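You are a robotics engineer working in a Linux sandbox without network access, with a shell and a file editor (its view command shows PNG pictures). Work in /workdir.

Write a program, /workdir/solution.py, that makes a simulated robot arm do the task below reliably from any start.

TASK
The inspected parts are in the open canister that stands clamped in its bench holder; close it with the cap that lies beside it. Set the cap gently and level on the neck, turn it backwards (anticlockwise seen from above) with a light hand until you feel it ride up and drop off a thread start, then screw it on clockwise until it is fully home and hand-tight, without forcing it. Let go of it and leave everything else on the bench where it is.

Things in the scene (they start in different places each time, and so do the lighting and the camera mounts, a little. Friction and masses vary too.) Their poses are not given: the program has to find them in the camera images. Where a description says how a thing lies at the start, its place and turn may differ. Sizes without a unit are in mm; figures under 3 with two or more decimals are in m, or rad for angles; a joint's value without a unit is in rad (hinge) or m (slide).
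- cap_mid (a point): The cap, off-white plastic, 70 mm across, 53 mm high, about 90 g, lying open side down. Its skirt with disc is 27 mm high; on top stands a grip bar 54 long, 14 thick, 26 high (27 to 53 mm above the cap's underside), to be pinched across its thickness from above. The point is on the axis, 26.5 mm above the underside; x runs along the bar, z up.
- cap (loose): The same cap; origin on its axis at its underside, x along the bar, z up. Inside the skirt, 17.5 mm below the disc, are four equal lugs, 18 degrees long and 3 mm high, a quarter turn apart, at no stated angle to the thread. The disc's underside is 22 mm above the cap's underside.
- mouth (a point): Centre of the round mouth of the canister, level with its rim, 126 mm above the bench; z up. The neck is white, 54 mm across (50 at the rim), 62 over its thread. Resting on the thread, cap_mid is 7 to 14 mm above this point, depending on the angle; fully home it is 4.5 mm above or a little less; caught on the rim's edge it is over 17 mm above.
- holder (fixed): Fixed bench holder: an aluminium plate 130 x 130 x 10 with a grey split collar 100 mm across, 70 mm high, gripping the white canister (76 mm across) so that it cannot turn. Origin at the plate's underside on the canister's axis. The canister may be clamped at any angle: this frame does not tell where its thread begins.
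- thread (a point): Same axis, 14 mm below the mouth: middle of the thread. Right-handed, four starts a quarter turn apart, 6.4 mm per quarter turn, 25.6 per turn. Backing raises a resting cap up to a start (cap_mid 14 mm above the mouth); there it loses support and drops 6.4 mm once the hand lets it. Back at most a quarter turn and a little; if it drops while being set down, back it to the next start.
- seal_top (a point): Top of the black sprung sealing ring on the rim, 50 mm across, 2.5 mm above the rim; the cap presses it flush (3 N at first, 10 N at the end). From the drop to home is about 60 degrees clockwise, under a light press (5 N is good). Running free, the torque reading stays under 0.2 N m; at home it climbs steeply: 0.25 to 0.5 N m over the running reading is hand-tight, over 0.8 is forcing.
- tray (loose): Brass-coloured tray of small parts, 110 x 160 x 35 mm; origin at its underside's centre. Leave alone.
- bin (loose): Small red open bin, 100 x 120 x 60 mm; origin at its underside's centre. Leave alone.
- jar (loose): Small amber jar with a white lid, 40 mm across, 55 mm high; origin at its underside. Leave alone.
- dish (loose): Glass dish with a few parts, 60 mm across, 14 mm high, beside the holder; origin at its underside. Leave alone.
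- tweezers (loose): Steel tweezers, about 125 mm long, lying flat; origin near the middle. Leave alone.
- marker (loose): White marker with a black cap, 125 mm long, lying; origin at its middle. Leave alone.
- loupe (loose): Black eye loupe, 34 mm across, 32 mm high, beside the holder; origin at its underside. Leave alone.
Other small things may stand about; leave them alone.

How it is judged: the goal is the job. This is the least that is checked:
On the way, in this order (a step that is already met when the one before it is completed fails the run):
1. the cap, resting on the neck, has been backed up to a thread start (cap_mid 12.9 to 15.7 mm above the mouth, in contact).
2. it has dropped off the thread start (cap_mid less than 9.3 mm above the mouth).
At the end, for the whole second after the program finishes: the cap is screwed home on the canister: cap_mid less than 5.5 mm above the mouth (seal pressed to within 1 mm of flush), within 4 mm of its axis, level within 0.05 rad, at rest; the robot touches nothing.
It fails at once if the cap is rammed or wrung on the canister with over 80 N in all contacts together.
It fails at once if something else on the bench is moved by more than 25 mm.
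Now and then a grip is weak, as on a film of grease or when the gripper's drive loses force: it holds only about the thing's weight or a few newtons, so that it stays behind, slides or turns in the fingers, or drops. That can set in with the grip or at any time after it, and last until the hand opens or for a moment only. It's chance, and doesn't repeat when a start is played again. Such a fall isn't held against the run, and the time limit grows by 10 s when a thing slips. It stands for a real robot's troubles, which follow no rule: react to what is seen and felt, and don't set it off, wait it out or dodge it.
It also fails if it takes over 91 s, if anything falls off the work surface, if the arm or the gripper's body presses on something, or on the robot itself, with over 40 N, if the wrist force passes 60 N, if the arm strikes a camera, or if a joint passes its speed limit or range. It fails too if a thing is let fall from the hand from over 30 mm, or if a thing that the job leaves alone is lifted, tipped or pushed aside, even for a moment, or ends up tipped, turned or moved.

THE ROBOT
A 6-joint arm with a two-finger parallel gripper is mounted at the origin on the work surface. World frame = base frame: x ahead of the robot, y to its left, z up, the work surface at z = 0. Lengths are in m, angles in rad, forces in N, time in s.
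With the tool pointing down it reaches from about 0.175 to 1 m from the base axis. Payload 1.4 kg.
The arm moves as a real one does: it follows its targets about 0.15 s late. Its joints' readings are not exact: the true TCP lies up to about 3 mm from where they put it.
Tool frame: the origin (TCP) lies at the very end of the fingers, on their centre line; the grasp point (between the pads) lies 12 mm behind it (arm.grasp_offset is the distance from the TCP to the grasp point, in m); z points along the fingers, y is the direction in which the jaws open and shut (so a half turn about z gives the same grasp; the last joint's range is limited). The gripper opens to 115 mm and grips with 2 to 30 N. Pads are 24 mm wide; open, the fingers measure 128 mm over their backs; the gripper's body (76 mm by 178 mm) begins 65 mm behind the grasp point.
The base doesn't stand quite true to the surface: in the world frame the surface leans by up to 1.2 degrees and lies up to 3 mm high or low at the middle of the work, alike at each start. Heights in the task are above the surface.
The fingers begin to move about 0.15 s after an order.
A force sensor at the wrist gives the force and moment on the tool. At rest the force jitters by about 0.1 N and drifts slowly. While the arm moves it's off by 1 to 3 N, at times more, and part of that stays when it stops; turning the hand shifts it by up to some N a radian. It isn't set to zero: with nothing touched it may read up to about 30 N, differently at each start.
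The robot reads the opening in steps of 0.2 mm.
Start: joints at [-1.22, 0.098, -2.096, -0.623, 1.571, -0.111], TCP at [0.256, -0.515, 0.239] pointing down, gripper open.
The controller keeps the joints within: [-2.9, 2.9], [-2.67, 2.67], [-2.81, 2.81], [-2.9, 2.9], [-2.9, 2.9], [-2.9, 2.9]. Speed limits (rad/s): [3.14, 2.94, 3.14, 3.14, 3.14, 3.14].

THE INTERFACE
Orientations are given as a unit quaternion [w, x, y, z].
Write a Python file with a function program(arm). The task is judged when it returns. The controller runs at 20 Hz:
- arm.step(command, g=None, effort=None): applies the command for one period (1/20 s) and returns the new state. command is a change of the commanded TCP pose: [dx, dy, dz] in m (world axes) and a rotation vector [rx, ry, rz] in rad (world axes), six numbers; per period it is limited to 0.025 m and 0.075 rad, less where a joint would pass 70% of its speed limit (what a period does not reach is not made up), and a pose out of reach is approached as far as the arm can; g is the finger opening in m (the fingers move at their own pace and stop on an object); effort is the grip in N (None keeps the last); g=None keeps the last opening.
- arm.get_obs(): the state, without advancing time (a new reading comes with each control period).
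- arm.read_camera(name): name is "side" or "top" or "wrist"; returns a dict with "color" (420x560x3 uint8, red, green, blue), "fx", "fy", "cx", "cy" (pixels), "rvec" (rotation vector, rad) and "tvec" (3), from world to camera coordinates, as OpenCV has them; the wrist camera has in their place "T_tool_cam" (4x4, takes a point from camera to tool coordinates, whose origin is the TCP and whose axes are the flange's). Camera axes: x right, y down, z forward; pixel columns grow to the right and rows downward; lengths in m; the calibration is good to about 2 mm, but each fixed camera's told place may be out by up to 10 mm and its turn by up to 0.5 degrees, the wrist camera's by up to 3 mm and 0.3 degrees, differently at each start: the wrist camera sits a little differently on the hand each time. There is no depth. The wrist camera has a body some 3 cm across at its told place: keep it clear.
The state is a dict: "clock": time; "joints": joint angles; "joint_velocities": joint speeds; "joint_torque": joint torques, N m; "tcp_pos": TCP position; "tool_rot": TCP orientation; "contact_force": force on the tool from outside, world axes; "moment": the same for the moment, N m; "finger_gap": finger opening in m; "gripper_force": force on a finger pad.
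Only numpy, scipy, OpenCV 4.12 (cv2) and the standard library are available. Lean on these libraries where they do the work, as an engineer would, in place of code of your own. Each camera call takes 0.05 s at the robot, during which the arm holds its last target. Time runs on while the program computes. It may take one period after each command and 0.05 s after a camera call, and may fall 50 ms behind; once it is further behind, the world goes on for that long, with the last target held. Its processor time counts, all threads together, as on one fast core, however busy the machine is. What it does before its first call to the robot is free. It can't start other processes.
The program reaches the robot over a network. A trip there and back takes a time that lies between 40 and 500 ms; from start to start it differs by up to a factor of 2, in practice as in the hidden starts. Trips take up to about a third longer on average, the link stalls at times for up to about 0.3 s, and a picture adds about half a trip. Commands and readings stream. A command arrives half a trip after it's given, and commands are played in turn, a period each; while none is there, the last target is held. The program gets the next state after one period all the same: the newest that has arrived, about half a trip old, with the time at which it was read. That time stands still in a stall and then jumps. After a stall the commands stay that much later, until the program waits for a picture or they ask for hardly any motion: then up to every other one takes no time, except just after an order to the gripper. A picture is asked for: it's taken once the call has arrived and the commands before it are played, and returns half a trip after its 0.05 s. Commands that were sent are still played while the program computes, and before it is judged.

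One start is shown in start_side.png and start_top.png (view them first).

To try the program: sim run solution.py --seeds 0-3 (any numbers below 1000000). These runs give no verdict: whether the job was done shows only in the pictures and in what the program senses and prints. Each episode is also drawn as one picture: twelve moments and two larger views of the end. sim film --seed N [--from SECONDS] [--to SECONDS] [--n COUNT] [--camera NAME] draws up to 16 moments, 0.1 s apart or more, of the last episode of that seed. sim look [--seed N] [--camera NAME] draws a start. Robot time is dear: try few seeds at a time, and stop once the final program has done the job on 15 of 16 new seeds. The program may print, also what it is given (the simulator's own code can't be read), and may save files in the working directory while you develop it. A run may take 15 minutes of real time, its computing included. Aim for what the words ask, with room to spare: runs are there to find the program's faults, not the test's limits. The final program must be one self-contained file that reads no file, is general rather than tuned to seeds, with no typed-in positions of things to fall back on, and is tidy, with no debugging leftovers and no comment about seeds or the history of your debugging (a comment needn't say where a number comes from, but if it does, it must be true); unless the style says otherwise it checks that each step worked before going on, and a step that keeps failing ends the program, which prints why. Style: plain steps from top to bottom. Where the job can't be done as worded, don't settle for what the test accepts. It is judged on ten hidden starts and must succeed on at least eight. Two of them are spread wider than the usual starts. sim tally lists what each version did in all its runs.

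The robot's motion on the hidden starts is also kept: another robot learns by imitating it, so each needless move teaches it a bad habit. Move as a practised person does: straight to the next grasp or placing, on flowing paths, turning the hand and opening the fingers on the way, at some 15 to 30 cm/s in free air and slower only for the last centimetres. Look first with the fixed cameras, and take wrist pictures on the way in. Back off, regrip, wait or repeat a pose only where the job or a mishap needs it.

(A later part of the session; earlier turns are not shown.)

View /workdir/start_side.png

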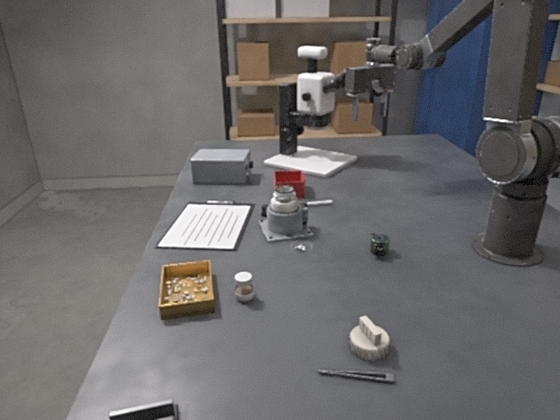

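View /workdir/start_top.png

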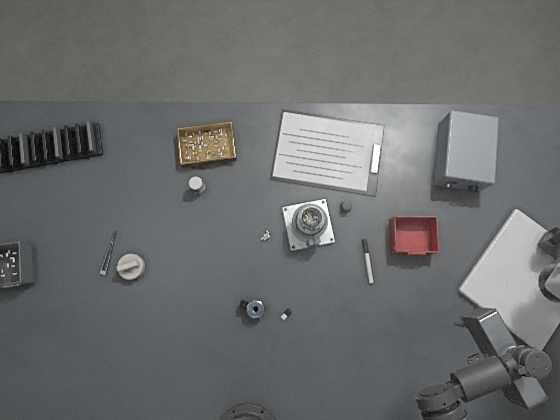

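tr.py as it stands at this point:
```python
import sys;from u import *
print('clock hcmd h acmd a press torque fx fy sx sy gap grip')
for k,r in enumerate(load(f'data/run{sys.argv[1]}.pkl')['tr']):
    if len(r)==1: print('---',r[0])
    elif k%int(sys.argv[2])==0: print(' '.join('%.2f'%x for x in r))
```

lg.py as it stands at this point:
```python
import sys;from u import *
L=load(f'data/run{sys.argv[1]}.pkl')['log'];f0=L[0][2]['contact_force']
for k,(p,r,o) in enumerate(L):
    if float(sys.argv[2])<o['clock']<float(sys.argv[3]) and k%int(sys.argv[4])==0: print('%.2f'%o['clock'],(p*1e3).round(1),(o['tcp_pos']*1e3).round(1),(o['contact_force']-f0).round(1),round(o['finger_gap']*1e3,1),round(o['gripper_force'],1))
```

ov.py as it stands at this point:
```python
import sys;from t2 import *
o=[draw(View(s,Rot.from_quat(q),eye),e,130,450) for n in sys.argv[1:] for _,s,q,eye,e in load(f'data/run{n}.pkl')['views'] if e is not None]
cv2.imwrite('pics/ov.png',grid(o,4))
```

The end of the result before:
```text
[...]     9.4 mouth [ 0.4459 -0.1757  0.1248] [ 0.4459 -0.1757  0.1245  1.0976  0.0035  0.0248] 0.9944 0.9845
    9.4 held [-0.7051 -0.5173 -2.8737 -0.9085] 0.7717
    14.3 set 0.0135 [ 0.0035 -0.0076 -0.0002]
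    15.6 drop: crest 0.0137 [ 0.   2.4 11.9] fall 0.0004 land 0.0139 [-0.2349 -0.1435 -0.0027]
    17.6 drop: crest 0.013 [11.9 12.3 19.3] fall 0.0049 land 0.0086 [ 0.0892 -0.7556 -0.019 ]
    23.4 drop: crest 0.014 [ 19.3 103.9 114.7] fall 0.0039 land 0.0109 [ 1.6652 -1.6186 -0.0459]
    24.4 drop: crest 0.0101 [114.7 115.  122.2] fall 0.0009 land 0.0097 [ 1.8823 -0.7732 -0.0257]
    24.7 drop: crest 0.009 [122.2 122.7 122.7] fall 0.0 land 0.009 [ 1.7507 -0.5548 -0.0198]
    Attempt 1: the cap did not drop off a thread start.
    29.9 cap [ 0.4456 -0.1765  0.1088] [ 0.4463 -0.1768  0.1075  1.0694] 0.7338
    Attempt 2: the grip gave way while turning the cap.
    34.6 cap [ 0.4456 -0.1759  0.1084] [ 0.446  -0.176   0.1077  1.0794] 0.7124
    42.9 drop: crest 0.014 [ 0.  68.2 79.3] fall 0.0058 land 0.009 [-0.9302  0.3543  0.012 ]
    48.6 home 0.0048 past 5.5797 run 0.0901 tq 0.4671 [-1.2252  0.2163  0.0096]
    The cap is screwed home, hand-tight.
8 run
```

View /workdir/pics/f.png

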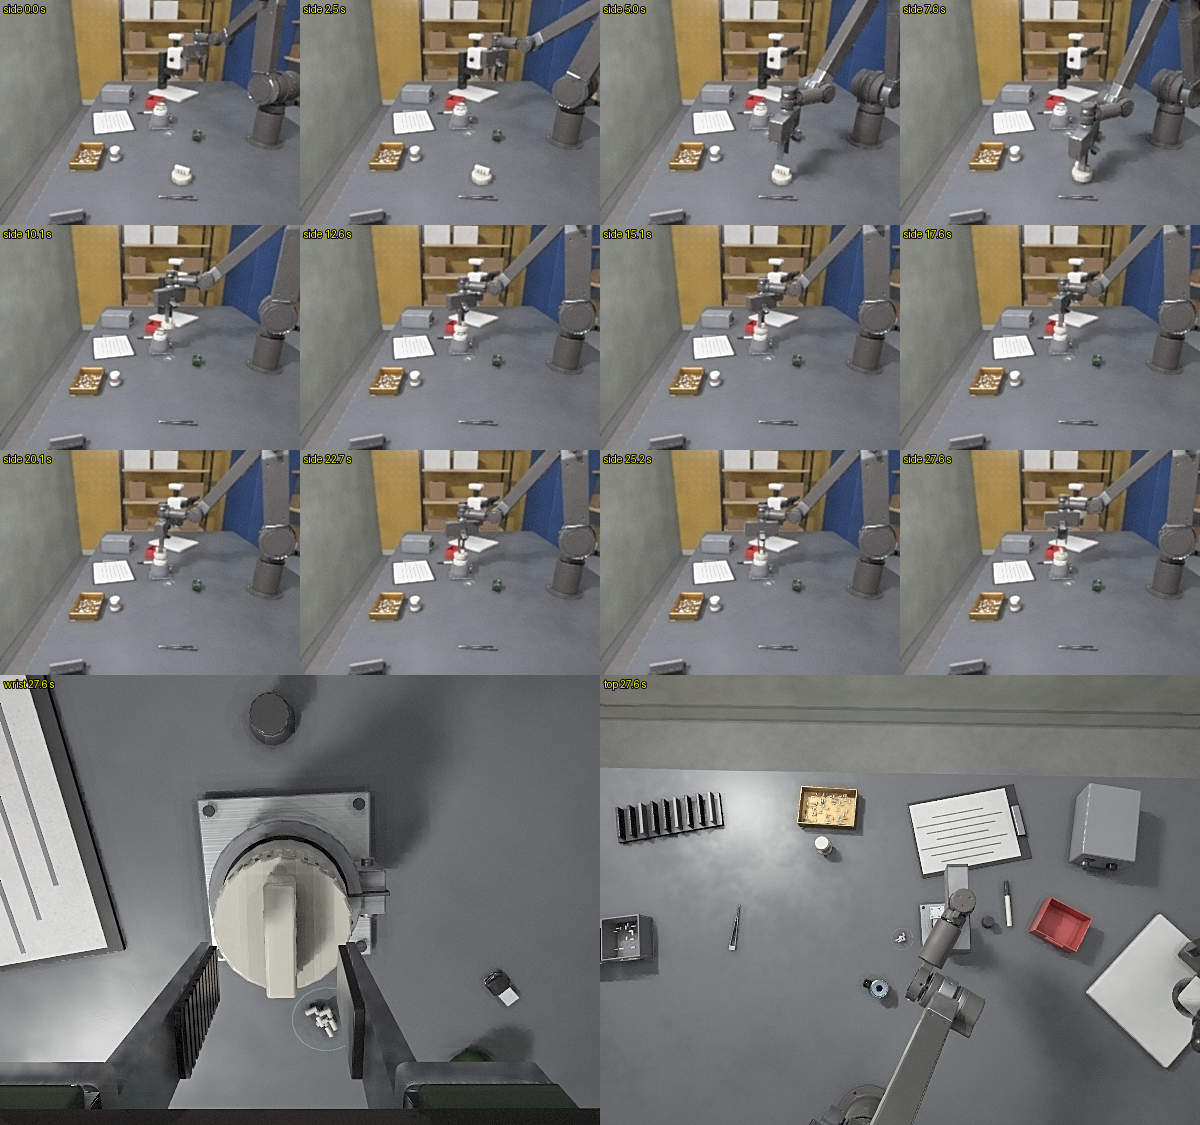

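```bash
cd /workdir; python3 tr.py 5 3 | awk '$1=="---"||($1>15&&$1<21.5)||$1>30'; python3 lg.py 5 38 41 2; python3 ov.py 5 7 10
```

```bash
cd /workdir; python3 tr.py 11 3 | awk '$1=="---"||($1>14&&$1<34)'; python3 tr.py 4 5 | awk '$1>22'
```

View /workdir/pics/ov.png

```text
clock hcmd h acmd a press torque fx fy sx sy gap grip
15.01 8.61 10.01 0.00 -0.00 2.26 0.01 -1.66 0.06 -0.02 -0.02 13.86 29.97
--- -1
15.14 9.66 9.92 0.11 0.00 4.40 0.02 -3.17 0.15 -0.05 -0.01 13.86 29.97
15.26 9.84 9.86 1.15 -0.00 6.80 0.01 -4.82 0.44 -0.16 -0.01 13.86 29.97
15.42 10.05 9.87 3.21 0.18 5.96 -0.05 -3.47 -0.10 -0.29 0.00 13.86 29.97
15.59 10.24 9.92 6.13 0.94 4.40 -0.10 -1.42 -1.31 -0.38 -0.00 13.86 29.97
15.73 10.27 10.11 9.14 2.53 1.90 -0.06 0.93 -1.74 -0.38 -0.05 13.86 29.97
--- -2
15.99 7.99 10.54 11.14 7.21 2.03 -0.04 -0.09 -2.53 -0.36 -0.12 13.86 29.97
--- -1
16.06 10.26 10.62 11.26 8.53 2.77 -0.05 0.29 -3.01 -0.36 -0.16 13.86 29.97
16.24 10.33 10.65 12.29 10.74 6.48 -0.09 -2.53 -2.89 -0.36 -0.25 13.86 29.97
16.39 10.90 10.61 14.35 11.18 7.01 -0.12 -1.38 -2.60 -0.47 -0.32 13.86 29.97
16.53 10.78 10.78 17.27 11.97 3.87 -0.10 2.23 -2.84 -0.44 -0.41 13.86 29.98
16.69 10.98 11.03 20.28 13.82 3.65 -0.04 1.39 -2.69 -0.38 -0.50 13.86 29.98
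16.84 11.19 11.20 23.29 16.42 4.31 -0.07 0.68 -3.78 -0.35 -0.60 13.86 29.98
16.98 11.39 11.39 26.30 19.18 4.92 -0.07 2.15 -3.85 -0.32 -0.72 13.86 29.98
17.14 11.62 11.64 29.31 22.34 4.87 -0.05 1.55 -4.65 -0.26 -0.84 13.86 29.98
17.28 11.79 11.86 32.31 25.18 4.93 -0.05 1.67 -3.75 -0.20 -0.96 13.86 29.98
17.44 12.03 12.11 35.32 28.36 4.64 -0.04 1.25 -3.35 -0.15 -1.08 13.86 29.97
17.59 12.21 12.33 38.33 31.37 4.32 -0.02 1.28 -3.86 -0.11 -1.19 13.86 29.97
17.73 12.33 12.53 41.34 34.22 3.40 -0.01 2.12 -3.04 -0.07 -1.31 13.86 29.97
17.89 12.50 12.73 44.35 37.39 3.00 -0.01 2.10 -3.94 -0.02 -1.42 13.86 29.98
18.03 12.69 12.86 47.35 40.24 4.83 0.00 2.25 -2.28 0.05 -1.54 13.86 29.97
18.19 12.94 12.99 50.36 43.42 4.68 0.03 1.59 -2.68 0.13 -1.63 13.86 29.97
18.33 13.07 13.00 53.37 46.27 3.31 0.05 1.36 -1.45 0.17 -1.70 13.86 29.97
18.49 13.05 12.38 56.38 49.46 -0.42 0.11 3.26 -0.59 0.23 -1.72 13.86 29.97
--- -2
18.58 11.16 12.38 56.38 51.30 -0.74 0.11 3.34 0.04 0.29 -1.72 13.86 29.97
18.74 10.36 12.34 56.38 54.45 -0.25 0.13 2.88 -0.12 0.37 -1.72 13.86 29.97
18.88 9.72 12.31 56.38 55.94 1.20 0.17 0.86 1.17 0.46 -1.70 13.86 29.97
19.02 9.21 11.31 56.38 56.33 1.24 0.20 0.52 2.09 0.48 -1.67 13.86 29.98
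19.19 8.81 10.34 56.38 56.39 1.61 0.21 0.37 2.82 0.49 -1.61 13.86 29.98
19.33 8.50 9.86 56.38 56.39 1.80 0.20 0.18 3.30 0.50 -1.52 13.86 29.98
19.46 8.25 9.54 56.38 56.39 2.19 0.20 0.18 3.85 0.51 -1.41 13.86 29.99
--- -1
19.74 8.87 8.92 57.07 56.40 2.55 0.18 0.45 3.76 0.52 -1.19 13.86 29.99
19.88 8.92 8.81 58.79 56.42 2.22 0.16 0.86 3.63 0.54 -1.06 13.86 29.99
20.04 8.95 8.77 61.51 57.26 0.35 0.11 2.41 2.51 0.60 -0.96 13.86 29.98
20.19 9.03 8.68 64.52 59.03 0.15 0.13 2.96 1.85 0.67 -0.90 13.86 29.98
20.32 9.13 8.79 67.52 61.34 -0.56 0.16 3.17 1.75 0.76 -0.83 13.86 29.97
20.48 9.23 8.92 70.53 64.25 0.19 0.16 2.40 2.43 0.85 -0.78 13.86 29.97
20.64 9.35 9.08 73.54 67.57 -0.03 0.17 2.79 0.83 0.95 -0.71 13.86 29.97
--- -2
20.74 7.28 9.21 74.54 69.57 -0.00 0.15 2.91 0.40 1.00 -0.70 13.86 29.97
20.88 6.42 9.38 74.54 72.24 1.21 0.18 3.16 0.78 1.08 -0.68 13.86 29.98
21.04 5.78 9.32 74.54 74.14 7.20 0.20 -1.14 0.84 1.16 -0.65 13.86 29.99
--- -1
21.13 9.61 9.11 74.89 74.40 15.65 0.20 -7.20 1.85 1.12 -0.64 13.86 30.03
21.29 9.91 9.05 76.26 74.53 17.01 0.11 -8.75 2.24 0.99 -0.60 13.86 30.04
21.44 9.53 9.49 78.67 75.08 1.65 0.20 2.16 -0.08 0.96 -0.56 13.86 30.00
--- -2
--- -1
31.07 10.57 11.98 0.00 -0.00 1.76 -0.02 1.10 0.51 1.44 0.99 13.86 29.89
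--- -1
31.33 11.66 11.82 0.69 -0.00 4.74 -0.01 0.79 0.52 1.46 1.00 13.86 29.90
31.47 11.89 11.79 2.41 0.04 5.50 -0.02 0.44 0.56 1.46 1.00 13.86 29.90
31.63 12.05 11.82 5.13 0.84 5.02 -0.17 1.38 0.95 1.47 1.00 13.86 29.91
31.78 12.26 11.91 8.14 2.60 5.03 -0.18 1.30 0.91 1.51 1.03 13.86 29.91
31.92 12.51 12.02 11.14 4.90 5.18 -0.18 1.51 1.12 1.54 1.06 13.86 29.91
32.08 12.72 12.17 14.15 8.15 4.38 -0.16 1.18 0.99 1.58 1.09 13.86 29.90
32.22 12.80 12.24 17.16 10.82 3.58 -0.11 2.57 1.38 1.61 1.11 13.86 29.89
32.38 12.79 11.30 20.17 14.18 -1.53 -0.02 0.55 0.07 1.67 1.14 13.86 29.88
--- -2
32.48 10.69 11.24 21.17 16.18 -0.56 -0.02 0.51 0.39 1.67 1.14 13.86 29.88
32.62 9.83 11.15 21.17 18.85 -0.45 -0.03 0.56 0.32 1.67 1.14 13.86 29.88
32.77 9.14 10.94 21.17 20.68 -1.34 -0.03 0.06 -0.12 1.67 1.14 13.86 29.88
32.93 8.58 9.94 21.17 21.10 -1.14 -0.03 0.07 0.12 1.67 1.14 13.86 29.88
33.08 8.13 9.55 21.17 21.16 -0.97 -0.03 0.18 0.08 1.67 1.14 13.86 29.88
33.23 7.77 9.11 21.17 21.17 -0.80 -0.03 0.09 0.45 1.67 1.14 13.86 29.88
33.38 7.47 8.60 21.17 21.17 -0.72 -0.03 -0.00 0.05 1.67 1.14 13.86 29.88
33.53 7.17 8.24 21.17 21.17 -0.88 -0.03 0.06 0.19 1.67 1.14 13.86 29.88
33.68 6.87 7.94 21.17 21.17 -0.94 -0.02 0.08 0.05 1.67 1.14 13.86 29.88
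33.83 6.57 7.65 21.17 21.17 -0.88 -0.04 0.08 0.03 1.67 1.14 13.86 29.88
33.94 6.27 7.41 21.17 21.17 -0.74 -0.03 0.18 0.09 1.67 1.14 13.86 29.88
34.12 5.97 7.12 21.17 21.17 0.24 -0.01 -0.32 0.46 1.67 1.14 13.86 29.89
34.28 5.67 7.03 21.17 21.18 2.17 -0.00 -1.52 0.57 1.67 1.14 13.86 29.89
--- -1
34.38 6.68 6.96 21.06 21.18 4.19 0.02 -2.98 0.58 1.64 1.15 13.86 29.90
34.52 6.73 6.89 20.02 21.18 7.00 0.03 -4.85 0.87 1.52 1.17 13.86 29.92
34.67 6.69 6.88 17.96 20.99 6.29 0.08 -4.56 0.74 1.39 1.20 13.86 29.92
34.80 6.43 6.84 14.87 20.18 5.15 0.09 -3.17 0.05 1.26 1.21 13.86 29.91
34.98 6.10 6.74 11.43 17.87 3.27 0.03 -1.05 1.10 1.19 1.22 13.86 29.89
35.12 5.75 6.54 7.99 14.91 3.65 0.04 -1.33 0.87 1.18 1.23 13.86 29.89
35.28 5.43 6.37 4.56 11.37 2.16 0.02 -0.90 -0.27 1.17 1.23 13.86 29.89
35.43 5.11 6.20 1.12 7.94 1.71 0.02 -0.11 0.31 1.16 1.24 13.86 29.89
35.58 4.71 6.04 -2.32 4.70 1.23 0.02 -1.47 -0.35 1.16 1.24 13.86 29.89
35.73 4.44 5.83 -5.76 1.07 2.80 0.06 -1.96 0.37 1.14 1.24 13.86 29.89
35.86 4.16 5.69 -9.20 -1.79 2.56 0.07 -1.35 -0.27 1.10 1.23 13.86 29.89
36.02 3.91 5.48 -12.63 -5.61 2.28 0.07 -1.07 0.33 1.07 1.22 13.86 29.89
36.18 3.56 5.27 -16.07 -9.24 3.74 0.10 -2.28 -0.37 1.06 1.22 13.86 29.89
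36.30 3.36 5.13 -19.51 -11.91 4.13 0.11 -1.94 -0.32 1.01 1.21 13.86 29.89
36.46 3.13 4.92 -22.95 -15.54 4.33 0.12 -2.31 -1.00 0.96 1.19 13.86 29.89
36.63 2.92 4.76 -26.38 -19.55 4.58 0.16 -3.13 -1.42 0.88 1.15 13.86 29.90
36.78 2.63 4.58 -29.82 -22.99 4.32 0.19 -2.14 -1.96 0.80 1.10 13.86 29.90
36.93 2.33 4.40 -33.07 -26.42 4.30 0.22 -1.24 -1.78 0.74 1.05 13.86 29.91
37.08 2.16 4.20 -35.52 -29.64 3.51 0.26 -0.31 -1.44 0.71 1.01 13.86 29.92
37.19 2.06 4.03 -36.46 -32.14 4.24 0.29 -1.17 -1.86 0.70 0.98 13.86 29.93
37.19 2.02 4.03 -36.99 -32.14 4.24 0.29 -1.17 -1.86 0.68 0.95 13.86 29.93
37.53 2.08 3.67 -38.25 -35.83 7.31 0.20 -0.86 1.10 0.67 0.95 13.86 29.92
37.68 2.01 3.63 -40.68 -35.98 8.05 0.09 -0.23 5.11 0.65 0.99 13.86 29.92
37.82 1.89 3.45 -42.79 -36.22 6.86 0.09 3.09 11.24 0.66 1.12 13.86 29.98
37.97 1.82 3.25 -44.54 -36.77 9.57 0.22 11.16 37.14 0.70 1.25 14.01 30.02
38.13 1.37 3.49 -45.72 -37.71 -1.19 0.30 21.67 40.03 0.74 1.38 14.01 30.02
38.27 1.18 3.45 -46.82 -38.58 -9.07 0.08 28.94 40.32 0.81 1.50 14.78 30.35
38.41 0.99 3.47 -47.88 -39.28 -14.15 -0.04 32.25 41.84 0.90 1.60 15.55 30.94
38.13 [604.1 -97.3 132.3] [ 603.8 -101.1  134.4] [22.3 39.5 -1.8] 14.0 30.0
38.23 [604.2 -97.2 132.2] [ 603.8 -100.8  134.4] [27.2 39.8 -6.8] 14.5 30.2
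38.33 [604.2 -97.1 132.1] [ 603.7 -100.6  134.3] [ 33.   40.  -13.3] 15.1 30.5
38.41 [604.3 -97.1 131.9] [ 603.5 -100.4  134.3] [ 32.8  41.2 -14.8] 15.6 30.9
38.52 [604.3 -97.  131.8] [ 603.3 -100.2  134.4] [ 33.3  42.3 -15. ] 16.0 36.4
38.62 [604.3 -97.  131.8] [ 603.1 -100.2  134.6] [ 29.9  43.9 -11.8] 16.3 38.8
38.70 [604.3 -97.  131.8] [ 603.  -100.1  134.8] [ 32.2  44.4 -15.7] 16.5 41.3
38.83 [604.3 -97.  131.8] [602.8 -99.9 135.2] [ 29.   46.1 -14.3] 17.1 42.8
38.93 [604.3 -97.  132.1] [602.7 -99.8 135.4] [ 33.1  46.1 -17.9] 17.2 44.0
39.01 [604.3 -97.  134. ] [ 601.8 -102.4  135.6] [11.7 43.   4.6] 22.8 23.3
39.12 [604.3 -97.  139.2] [ 599.3 -111.6  135.2] [21.1 39.1 -0.8] 39.7 20.9
39.23 [604.3 -97.  148.3] [ 598.7 -114.3  135. ] [25.5 39.7 -6.3] 45.0 19.7
39.33 [604.3 -97.  159.8] [ 598.7 -114.6  135. ] [25.1 39.7 -6.6] 45.4 19.8
39.43 [604.3 -97.  170.4] [ 597.2 -114.7  135.3] [23.4 40.8 -9.9] 45.4 20.3
39.53 [604.3 -97.  177.5] [ 593.8 -114.9  136.7] [ 19.9  45.5 -18.9] 45.4 21.4
39.62 [604.3 -97.  180.9] [ 590.  -115.4  139.7] [ 15.1  48.7 -23.4] 45.6 22.1
39.73 [604.3 -97.  181.8] [ 585.4 -116.7  147.8] [  7.2  48.3 -23.9] 45.6 22.2
```

```text
14.01 12.50 13.76 0.00 -0.00 -0.13 0.00 0.29 -0.18 0.00 -0.01 13.86 29.97
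14.15 12.20 13.53 0.00 0.00 0.79 -0.00 -0.40 -0.13 0.00 -0.01 13.86 29.97
14.28 11.92 13.45 0.00 0.00 2.67 -0.01 -1.29 0.55 0.00 -0.01 13.86 29.97
--- -1
14.41 13.17 13.36 0.34 -0.00 5.40 -0.02 -2.93 1.18 -0.01 -0.00 13.86 29.97
14.53 13.45 13.28 1.72 -0.00 8.26 -0.04 -4.22 1.71 -0.11 0.04 13.86 29.97
14.69 13.76 13.30 4.13 0.17 7.41 -0.08 -3.33 1.08 -0.23 0.09 13.86 29.98
14.85 13.75 13.49 7.13 1.28 2.81 -0.06 0.29 -1.08 -0.28 0.09 13.86 29.97
14.98 13.84 13.74 10.14 3.08 1.24 -0.02 0.94 -1.25 -0.28 0.08 13.86 29.97
--- -2
15.11 11.54 13.91 12.15 5.32 0.90 -0.05 0.79 -2.94 -0.24 -0.03 13.86 29.97
15.41 11.07 14.07 12.15 10.48 1.35 -0.05 0.26 -2.42 -0.24 -0.06 13.86 29.97
15.56 10.44 14.08 12.15 11.70 1.66 -0.03 -0.28 -1.46 -0.23 -0.14 13.86 29.97
--- -1
15.65 13.71 13.64 12.26 12.01 10.05 -0.08 -3.29 2.18 -0.24 -0.14 13.86 29.98
15.81 14.21 13.08 13.29 12.20 12.69 0.12 -3.58 2.60 -0.35 -0.07 13.86 30.02
15.94 14.52 12.91 15.36 12.24 13.97 0.09 -3.80 2.58 -0.46 0.00 13.86 30.03
16.09 14.04 13.56 18.28 12.58 -4.17 0.14 7.11 -4.33 -0.46 0.01 13.86 29.99
--- -2
16.20 11.43 14.18 19.28 13.30 -2.35 0.02 4.09 -4.91 -0.39 -0.05 13.86 29.99
16.36 10.57 14.46 19.28 15.30 -0.91 -0.06 2.30 -4.94 -0.32 -0.16 13.86 29.99
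16.47 9.88 14.58 19.28 17.23 0.00 -0.06 0.48 -4.00 -0.27 -0.28 13.86 29.99
16.64 9.32 13.01 19.28 18.97 1.37 0.00 1.69 -1.82 -0.24 -0.37 13.86 29.99
16.79 8.90 11.19 19.28 19.23 1.23 0.01 1.64 -2.37 -0.19 -0.43 13.86 29.99
16.95 8.56 10.43 19.28 19.28 1.28 0.02 1.82 -1.94 -0.14 -0.49 13.86 29.99
17.09 8.26 9.89 19.28 19.29 1.34 0.03 2.00 -1.96 -0.08 -0.55 13.86 29.99
17.26 7.98 9.34 19.28 19.29 1.25 0.02 1.68 -2.26 -0.02 -0.62 13.86 29.99
17.40 7.69 8.96 19.28 19.30 1.25 0.01 1.67 -2.12 0.03 -0.68 13.86 29.99
17.52 7.40 8.68 19.28 19.30 1.81 0.02 1.52 -1.62 0.08 -0.74 13.86 29.99
--- -1
17.65 8.33 8.55 19.39 19.29 5.12 0.02 -0.76 0.20 0.09 -0.76 13.86 29.99
17.80 8.66 8.45 20.43 19.30 9.51 0.01 -3.69 2.01 0.06 -0.74 13.86 29.99
17.96 9.02 8.40 22.49 19.38 10.83 -0.02 -4.82 2.17 -0.06 -0.68 13.86 29.99
18.11 9.17 8.48 25.41 20.04 6.90 -0.09 -1.74 -0.69 -0.18 -0.64 13.86 30.00
18.26 9.15 8.67 28.42 21.67 2.98 -0.07 1.38 -2.25 -0.19 -0.67 13.86 29.99
18.41 9.24 8.98 31.43 24.23 0.86 -0.04 1.23 -3.16 -0.16 -0.75 13.86 29.99
18.54 9.31 9.13 34.43 26.82 2.79 -0.05 0.97 -2.95 -0.14 -0.83 13.86 29.99
18.70 9.49 9.30 36.44 29.97 3.23 -0.06 0.82 -2.32 -0.12 -0.89 13.86 29.99
18.84 9.74 9.43 39.45 32.46 4.83 -0.07 0.68 -2.47 -0.10 -0.95 13.86 30.00
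19.01 9.90 9.67 42.46 35.15 2.72 -0.05 0.09 -1.88 -0.08 -1.01 13.86 29.99
19.12 10.02 9.84 45.46 37.39 2.82 -0.04 0.12 -2.27 -0.07 -1.05 13.86 29.99
19.31 10.20 10.09 48.47 41.03 3.20 -0.04 2.12 -2.26 -0.06 -1.10 13.86 29.99
19.45 10.37 10.26 51.48 43.86 3.00 -0.05 0.94 -2.42 -0.02 -1.17 13.86 29.99
19.60 10.57 10.45 54.49 46.87 3.61 -0.07 1.72 -2.65 0.01 -1.23 13.86 29.99
19.75 10.77 10.65 57.50 49.88 3.24 -0.08 2.66 -2.56 0.07 -1.32 13.86 30.00
19.90 10.91 10.85 60.50 52.89 3.53 -0.07 2.23 -3.37 0.15 -1.41 13.86 30.00
20.03 11.11 11.03 63.51 55.56 3.38 -0.07 1.93 -2.53 0.22 -1.50 13.86 30.00
20.20 11.32 11.25 66.52 58.91 4.69 -0.06 2.70 -2.06 0.28 -1.57 13.86 30.00
20.34 11.59 11.44 69.53 61.75 4.32 -0.06 1.93 -2.02 0.35 -1.63 13.86 30.00
20.51 11.74 11.67 72.54 65.09 4.23 -0.06 2.13 -1.67 0.41 -1.70 13.86 30.00
20.63 11.92 11.84 75.54 67.60 3.74 -0.06 2.75 -2.49 0.48 -1.74 13.86 30.00
20.81 12.10 12.08 78.55 71.11 4.13 -0.06 2.22 -1.32 0.54 -1.80 13.86 30.00
20.96 12.32 12.27 81.56 74.12 4.39 -0.07 1.76 -1.03 0.61 -1.85 13.86 30.00
21.10 12.53 12.46 84.57 76.97 4.04 -0.06 2.56 -0.67 0.66 -1.88 13.86 30.00
21.26 12.78 12.68 87.58 80.15 4.98 -0.08 3.71 -0.21 0.76 -1.90 13.86 30.00
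21.39 12.95 12.86 90.58 82.82 4.29 -0.08 2.84 -0.85 0.87 -1.92 13.86 30.00
21.55 13.13 13.07 93.59 86.00 4.79 -0.08 2.53 -0.18 0.95 -1.95 13.86 30.00
21.71 13.37 13.27 96.60 89.17 5.15 -0.08 1.79 0.70 1.01 -1.95 13.86 30.00
21.86 13.64 13.46 99.61 92.18 5.89 -0.10 1.29 0.66 1.04 -1.94 13.86 30.00
22.00 13.90 13.62 102.62 95.02 5.95 -0.12 0.97 1.31 1.07 -1.91 13.86 30.01
22.11 14.10 13.74 105.62 97.20 5.61 -0.11 1.07 0.64 1.12 -1.88 13.86 30.00
22.29 14.27 13.92 108.63 100.88 3.67 -0.09 2.01 0.96 1.15 -1.87 13.86 30.00
22.44 14.37 13.98 111.64 103.89 2.68 -0.07 3.04 0.21 1.21 -1.85 13.86 30.00
22.58 14.40 13.71 114.65 106.75 0.12 0.01 3.16 0.43 1.31 -1.84 13.86 29.99
--- -2
22.70 12.15 13.41 114.65 109.09 -0.63 0.01 3.43 -0.01 1.38 -1.84 13.86 29.99
22.81 11.35 13.37 114.65 111.27 0.69 0.01 3.54 0.70 1.47 -1.83 13.86 29.99
22.99 10.70 13.21 114.65 114.09 1.61 0.06 1.78 1.59 1.56 -1.81 13.86 29.99
23.14 10.22 11.95 114.65 114.59 1.30 0.06 2.01 2.54 1.61 -1.76 13.86 29.99
23.30 9.83 11.06 114.65 114.66 2.25 0.08 0.99 4.33 1.66 -1.66 13.86 29.99
--- -1
23.40 10.57 10.75 114.76 114.67 2.95 0.10 0.28 5.66 1.67 -1.57 13.86 30.00
23.56 10.63 10.32 115.79 114.67 3.44 0.09 -0.27 6.41 1.67 -1.44 13.86 30.01
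23.71 10.77 10.13 117.86 114.71 3.44 0.07 -0.21 6.81 1.67 -1.30 13.86 30.01
23.86 10.86 10.10 120.78 115.32 1.29 -0.04 1.79 6.52 1.67 -1.17 13.86 30.00
--- -2
24.10 8.01 10.01 122.78 118.34 -0.09 -0.05 3.33 5.85 1.77 -0.97 13.86 29.99
24.23 7.27 10.02 122.78 120.81 -0.32 -0.05 3.14 5.03 1.84 -0.85 13.86 29.99
--- -1
24.48 10.09 9.11 123.47 122.59 19.98 0.01 -11.73 12.36 1.85 -0.65 13.86 30.09
24.66 10.48 9.01 125.19 122.70 24.72 -0.01 -15.56 13.10 1.75 -0.55 13.86 30.17
--- -2
--- -1
--- -1
32.19 9.34 9.29 0.69 0.02 1.23 0.03 -0.62 0.45 0.01 -0.68 14.01 9.49
--- -1
--- -2
--- -1
--- -3
clock hcmd h acmd a press torque fx fy sx sy gap grip
22.23 6.24 7.48 77.32 77.33 0.84 -0.06 0.47 0.33 -0.21 -0.61 13.86 29.47
22.50 5.77 7.21 77.32 77.33 3.07 -0.08 0.41 1.60 -0.20 -0.59 13.86 29.47
22.69 6.82 6.91 76.17 77.33 3.70 -0.07 0.49 1.52 -0.19 -0.55 13.86 29.47
22.92 6.48 6.70 72.16 76.72 3.44 -0.03 1.28 -0.46 -0.18 -0.53 13.86 29.47
23.17 5.80 6.55 66.43 73.66 0.57 -0.03 1.51 0.44 -0.15 -0.53 13.86 29.47
23.45 5.20 6.31 60.70 67.62 0.06 -0.04 1.30 0.04 -0.12 -0.52 13.86 29.47
23.69 4.60 5.93 54.98 62.08 0.48 -0.04 0.67 -0.72 -0.12 -0.52 13.86 29.47
23.95 4.15 5.57 49.25 56.15 1.17 -0.01 0.56 -1.64 -0.11 -0.54 13.86 29.47
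24.20 3.69 5.38 43.52 50.41 2.65 -0.00 0.64 -0.90 -0.08 -0.56 13.86 29.47
24.45 3.21 5.01 37.79 44.69 2.92 0.02 0.66 -0.90 -0.08 -0.57 13.86 29.47
24.69 2.75 4.56 32.06 39.15 3.13 0.03 0.83 0.35 -0.08 -0.57 13.86 29.47
24.95 2.28 4.00 26.33 33.24 3.39 0.07 0.09 -0.78 -0.08 -0.57 13.86 29.47
25.19 1.84 3.47 20.64 27.72 3.32 0.11 0.44 0.58 -0.08 -0.58 13.86 29.47
25.43 1.41 2.92 16.09 22.22 2.88 0.15 0.25 0.21 -0.08 -0.58 13.86 29.47
25.68 1.09 2.44 13.01 17.31 3.03 0.18 0.32 0.43 -0.08 -0.58 13.86 29.47
25.94 1.03 2.01 10.52 13.76 6.36 0.13 -1.82 -0.15 -0.09 -0.58 13.86 29.57
26.19 0.94 1.85 8.60 11.17 5.11 0.17 -0.81 0.06 -0.14 -0.57 13.86 29.51
26.45 0.84 1.70 7.13 9.22 5.83 0.18 -1.93 -0.10 -0.19 -0.58 13.86 29.48
26.70 0.79 1.60 5.70 7.63 6.01 0.20 -1.07 -0.05 -0.23 -0.58 13.86 29.48
26.94 0.72 1.52 4.34 6.24 5.73 0.25 -1.44 0.16 -0.25 -0.57 13.86 29.48
27.20 0.71 1.45 3.42 4.80 6.22 0.29 -1.36 0.45 -0.30 -0.56 13.86 29.49
27.44 0.67 1.41 2.76 3.78 5.56 0.36 -1.05 -0.11 -0.31 -0.56 13.86 29.47
27.68 0.68 1.38 2.19 3.06 6.04 0.38 -1.17 -0.31 -0.32 -0.56 13.86 29.48
27.88 0.71 1.36 1.85 2.56 6.21 0.42 -0.88 -0.24 -0.33 -0.57 14.01 29.47
```

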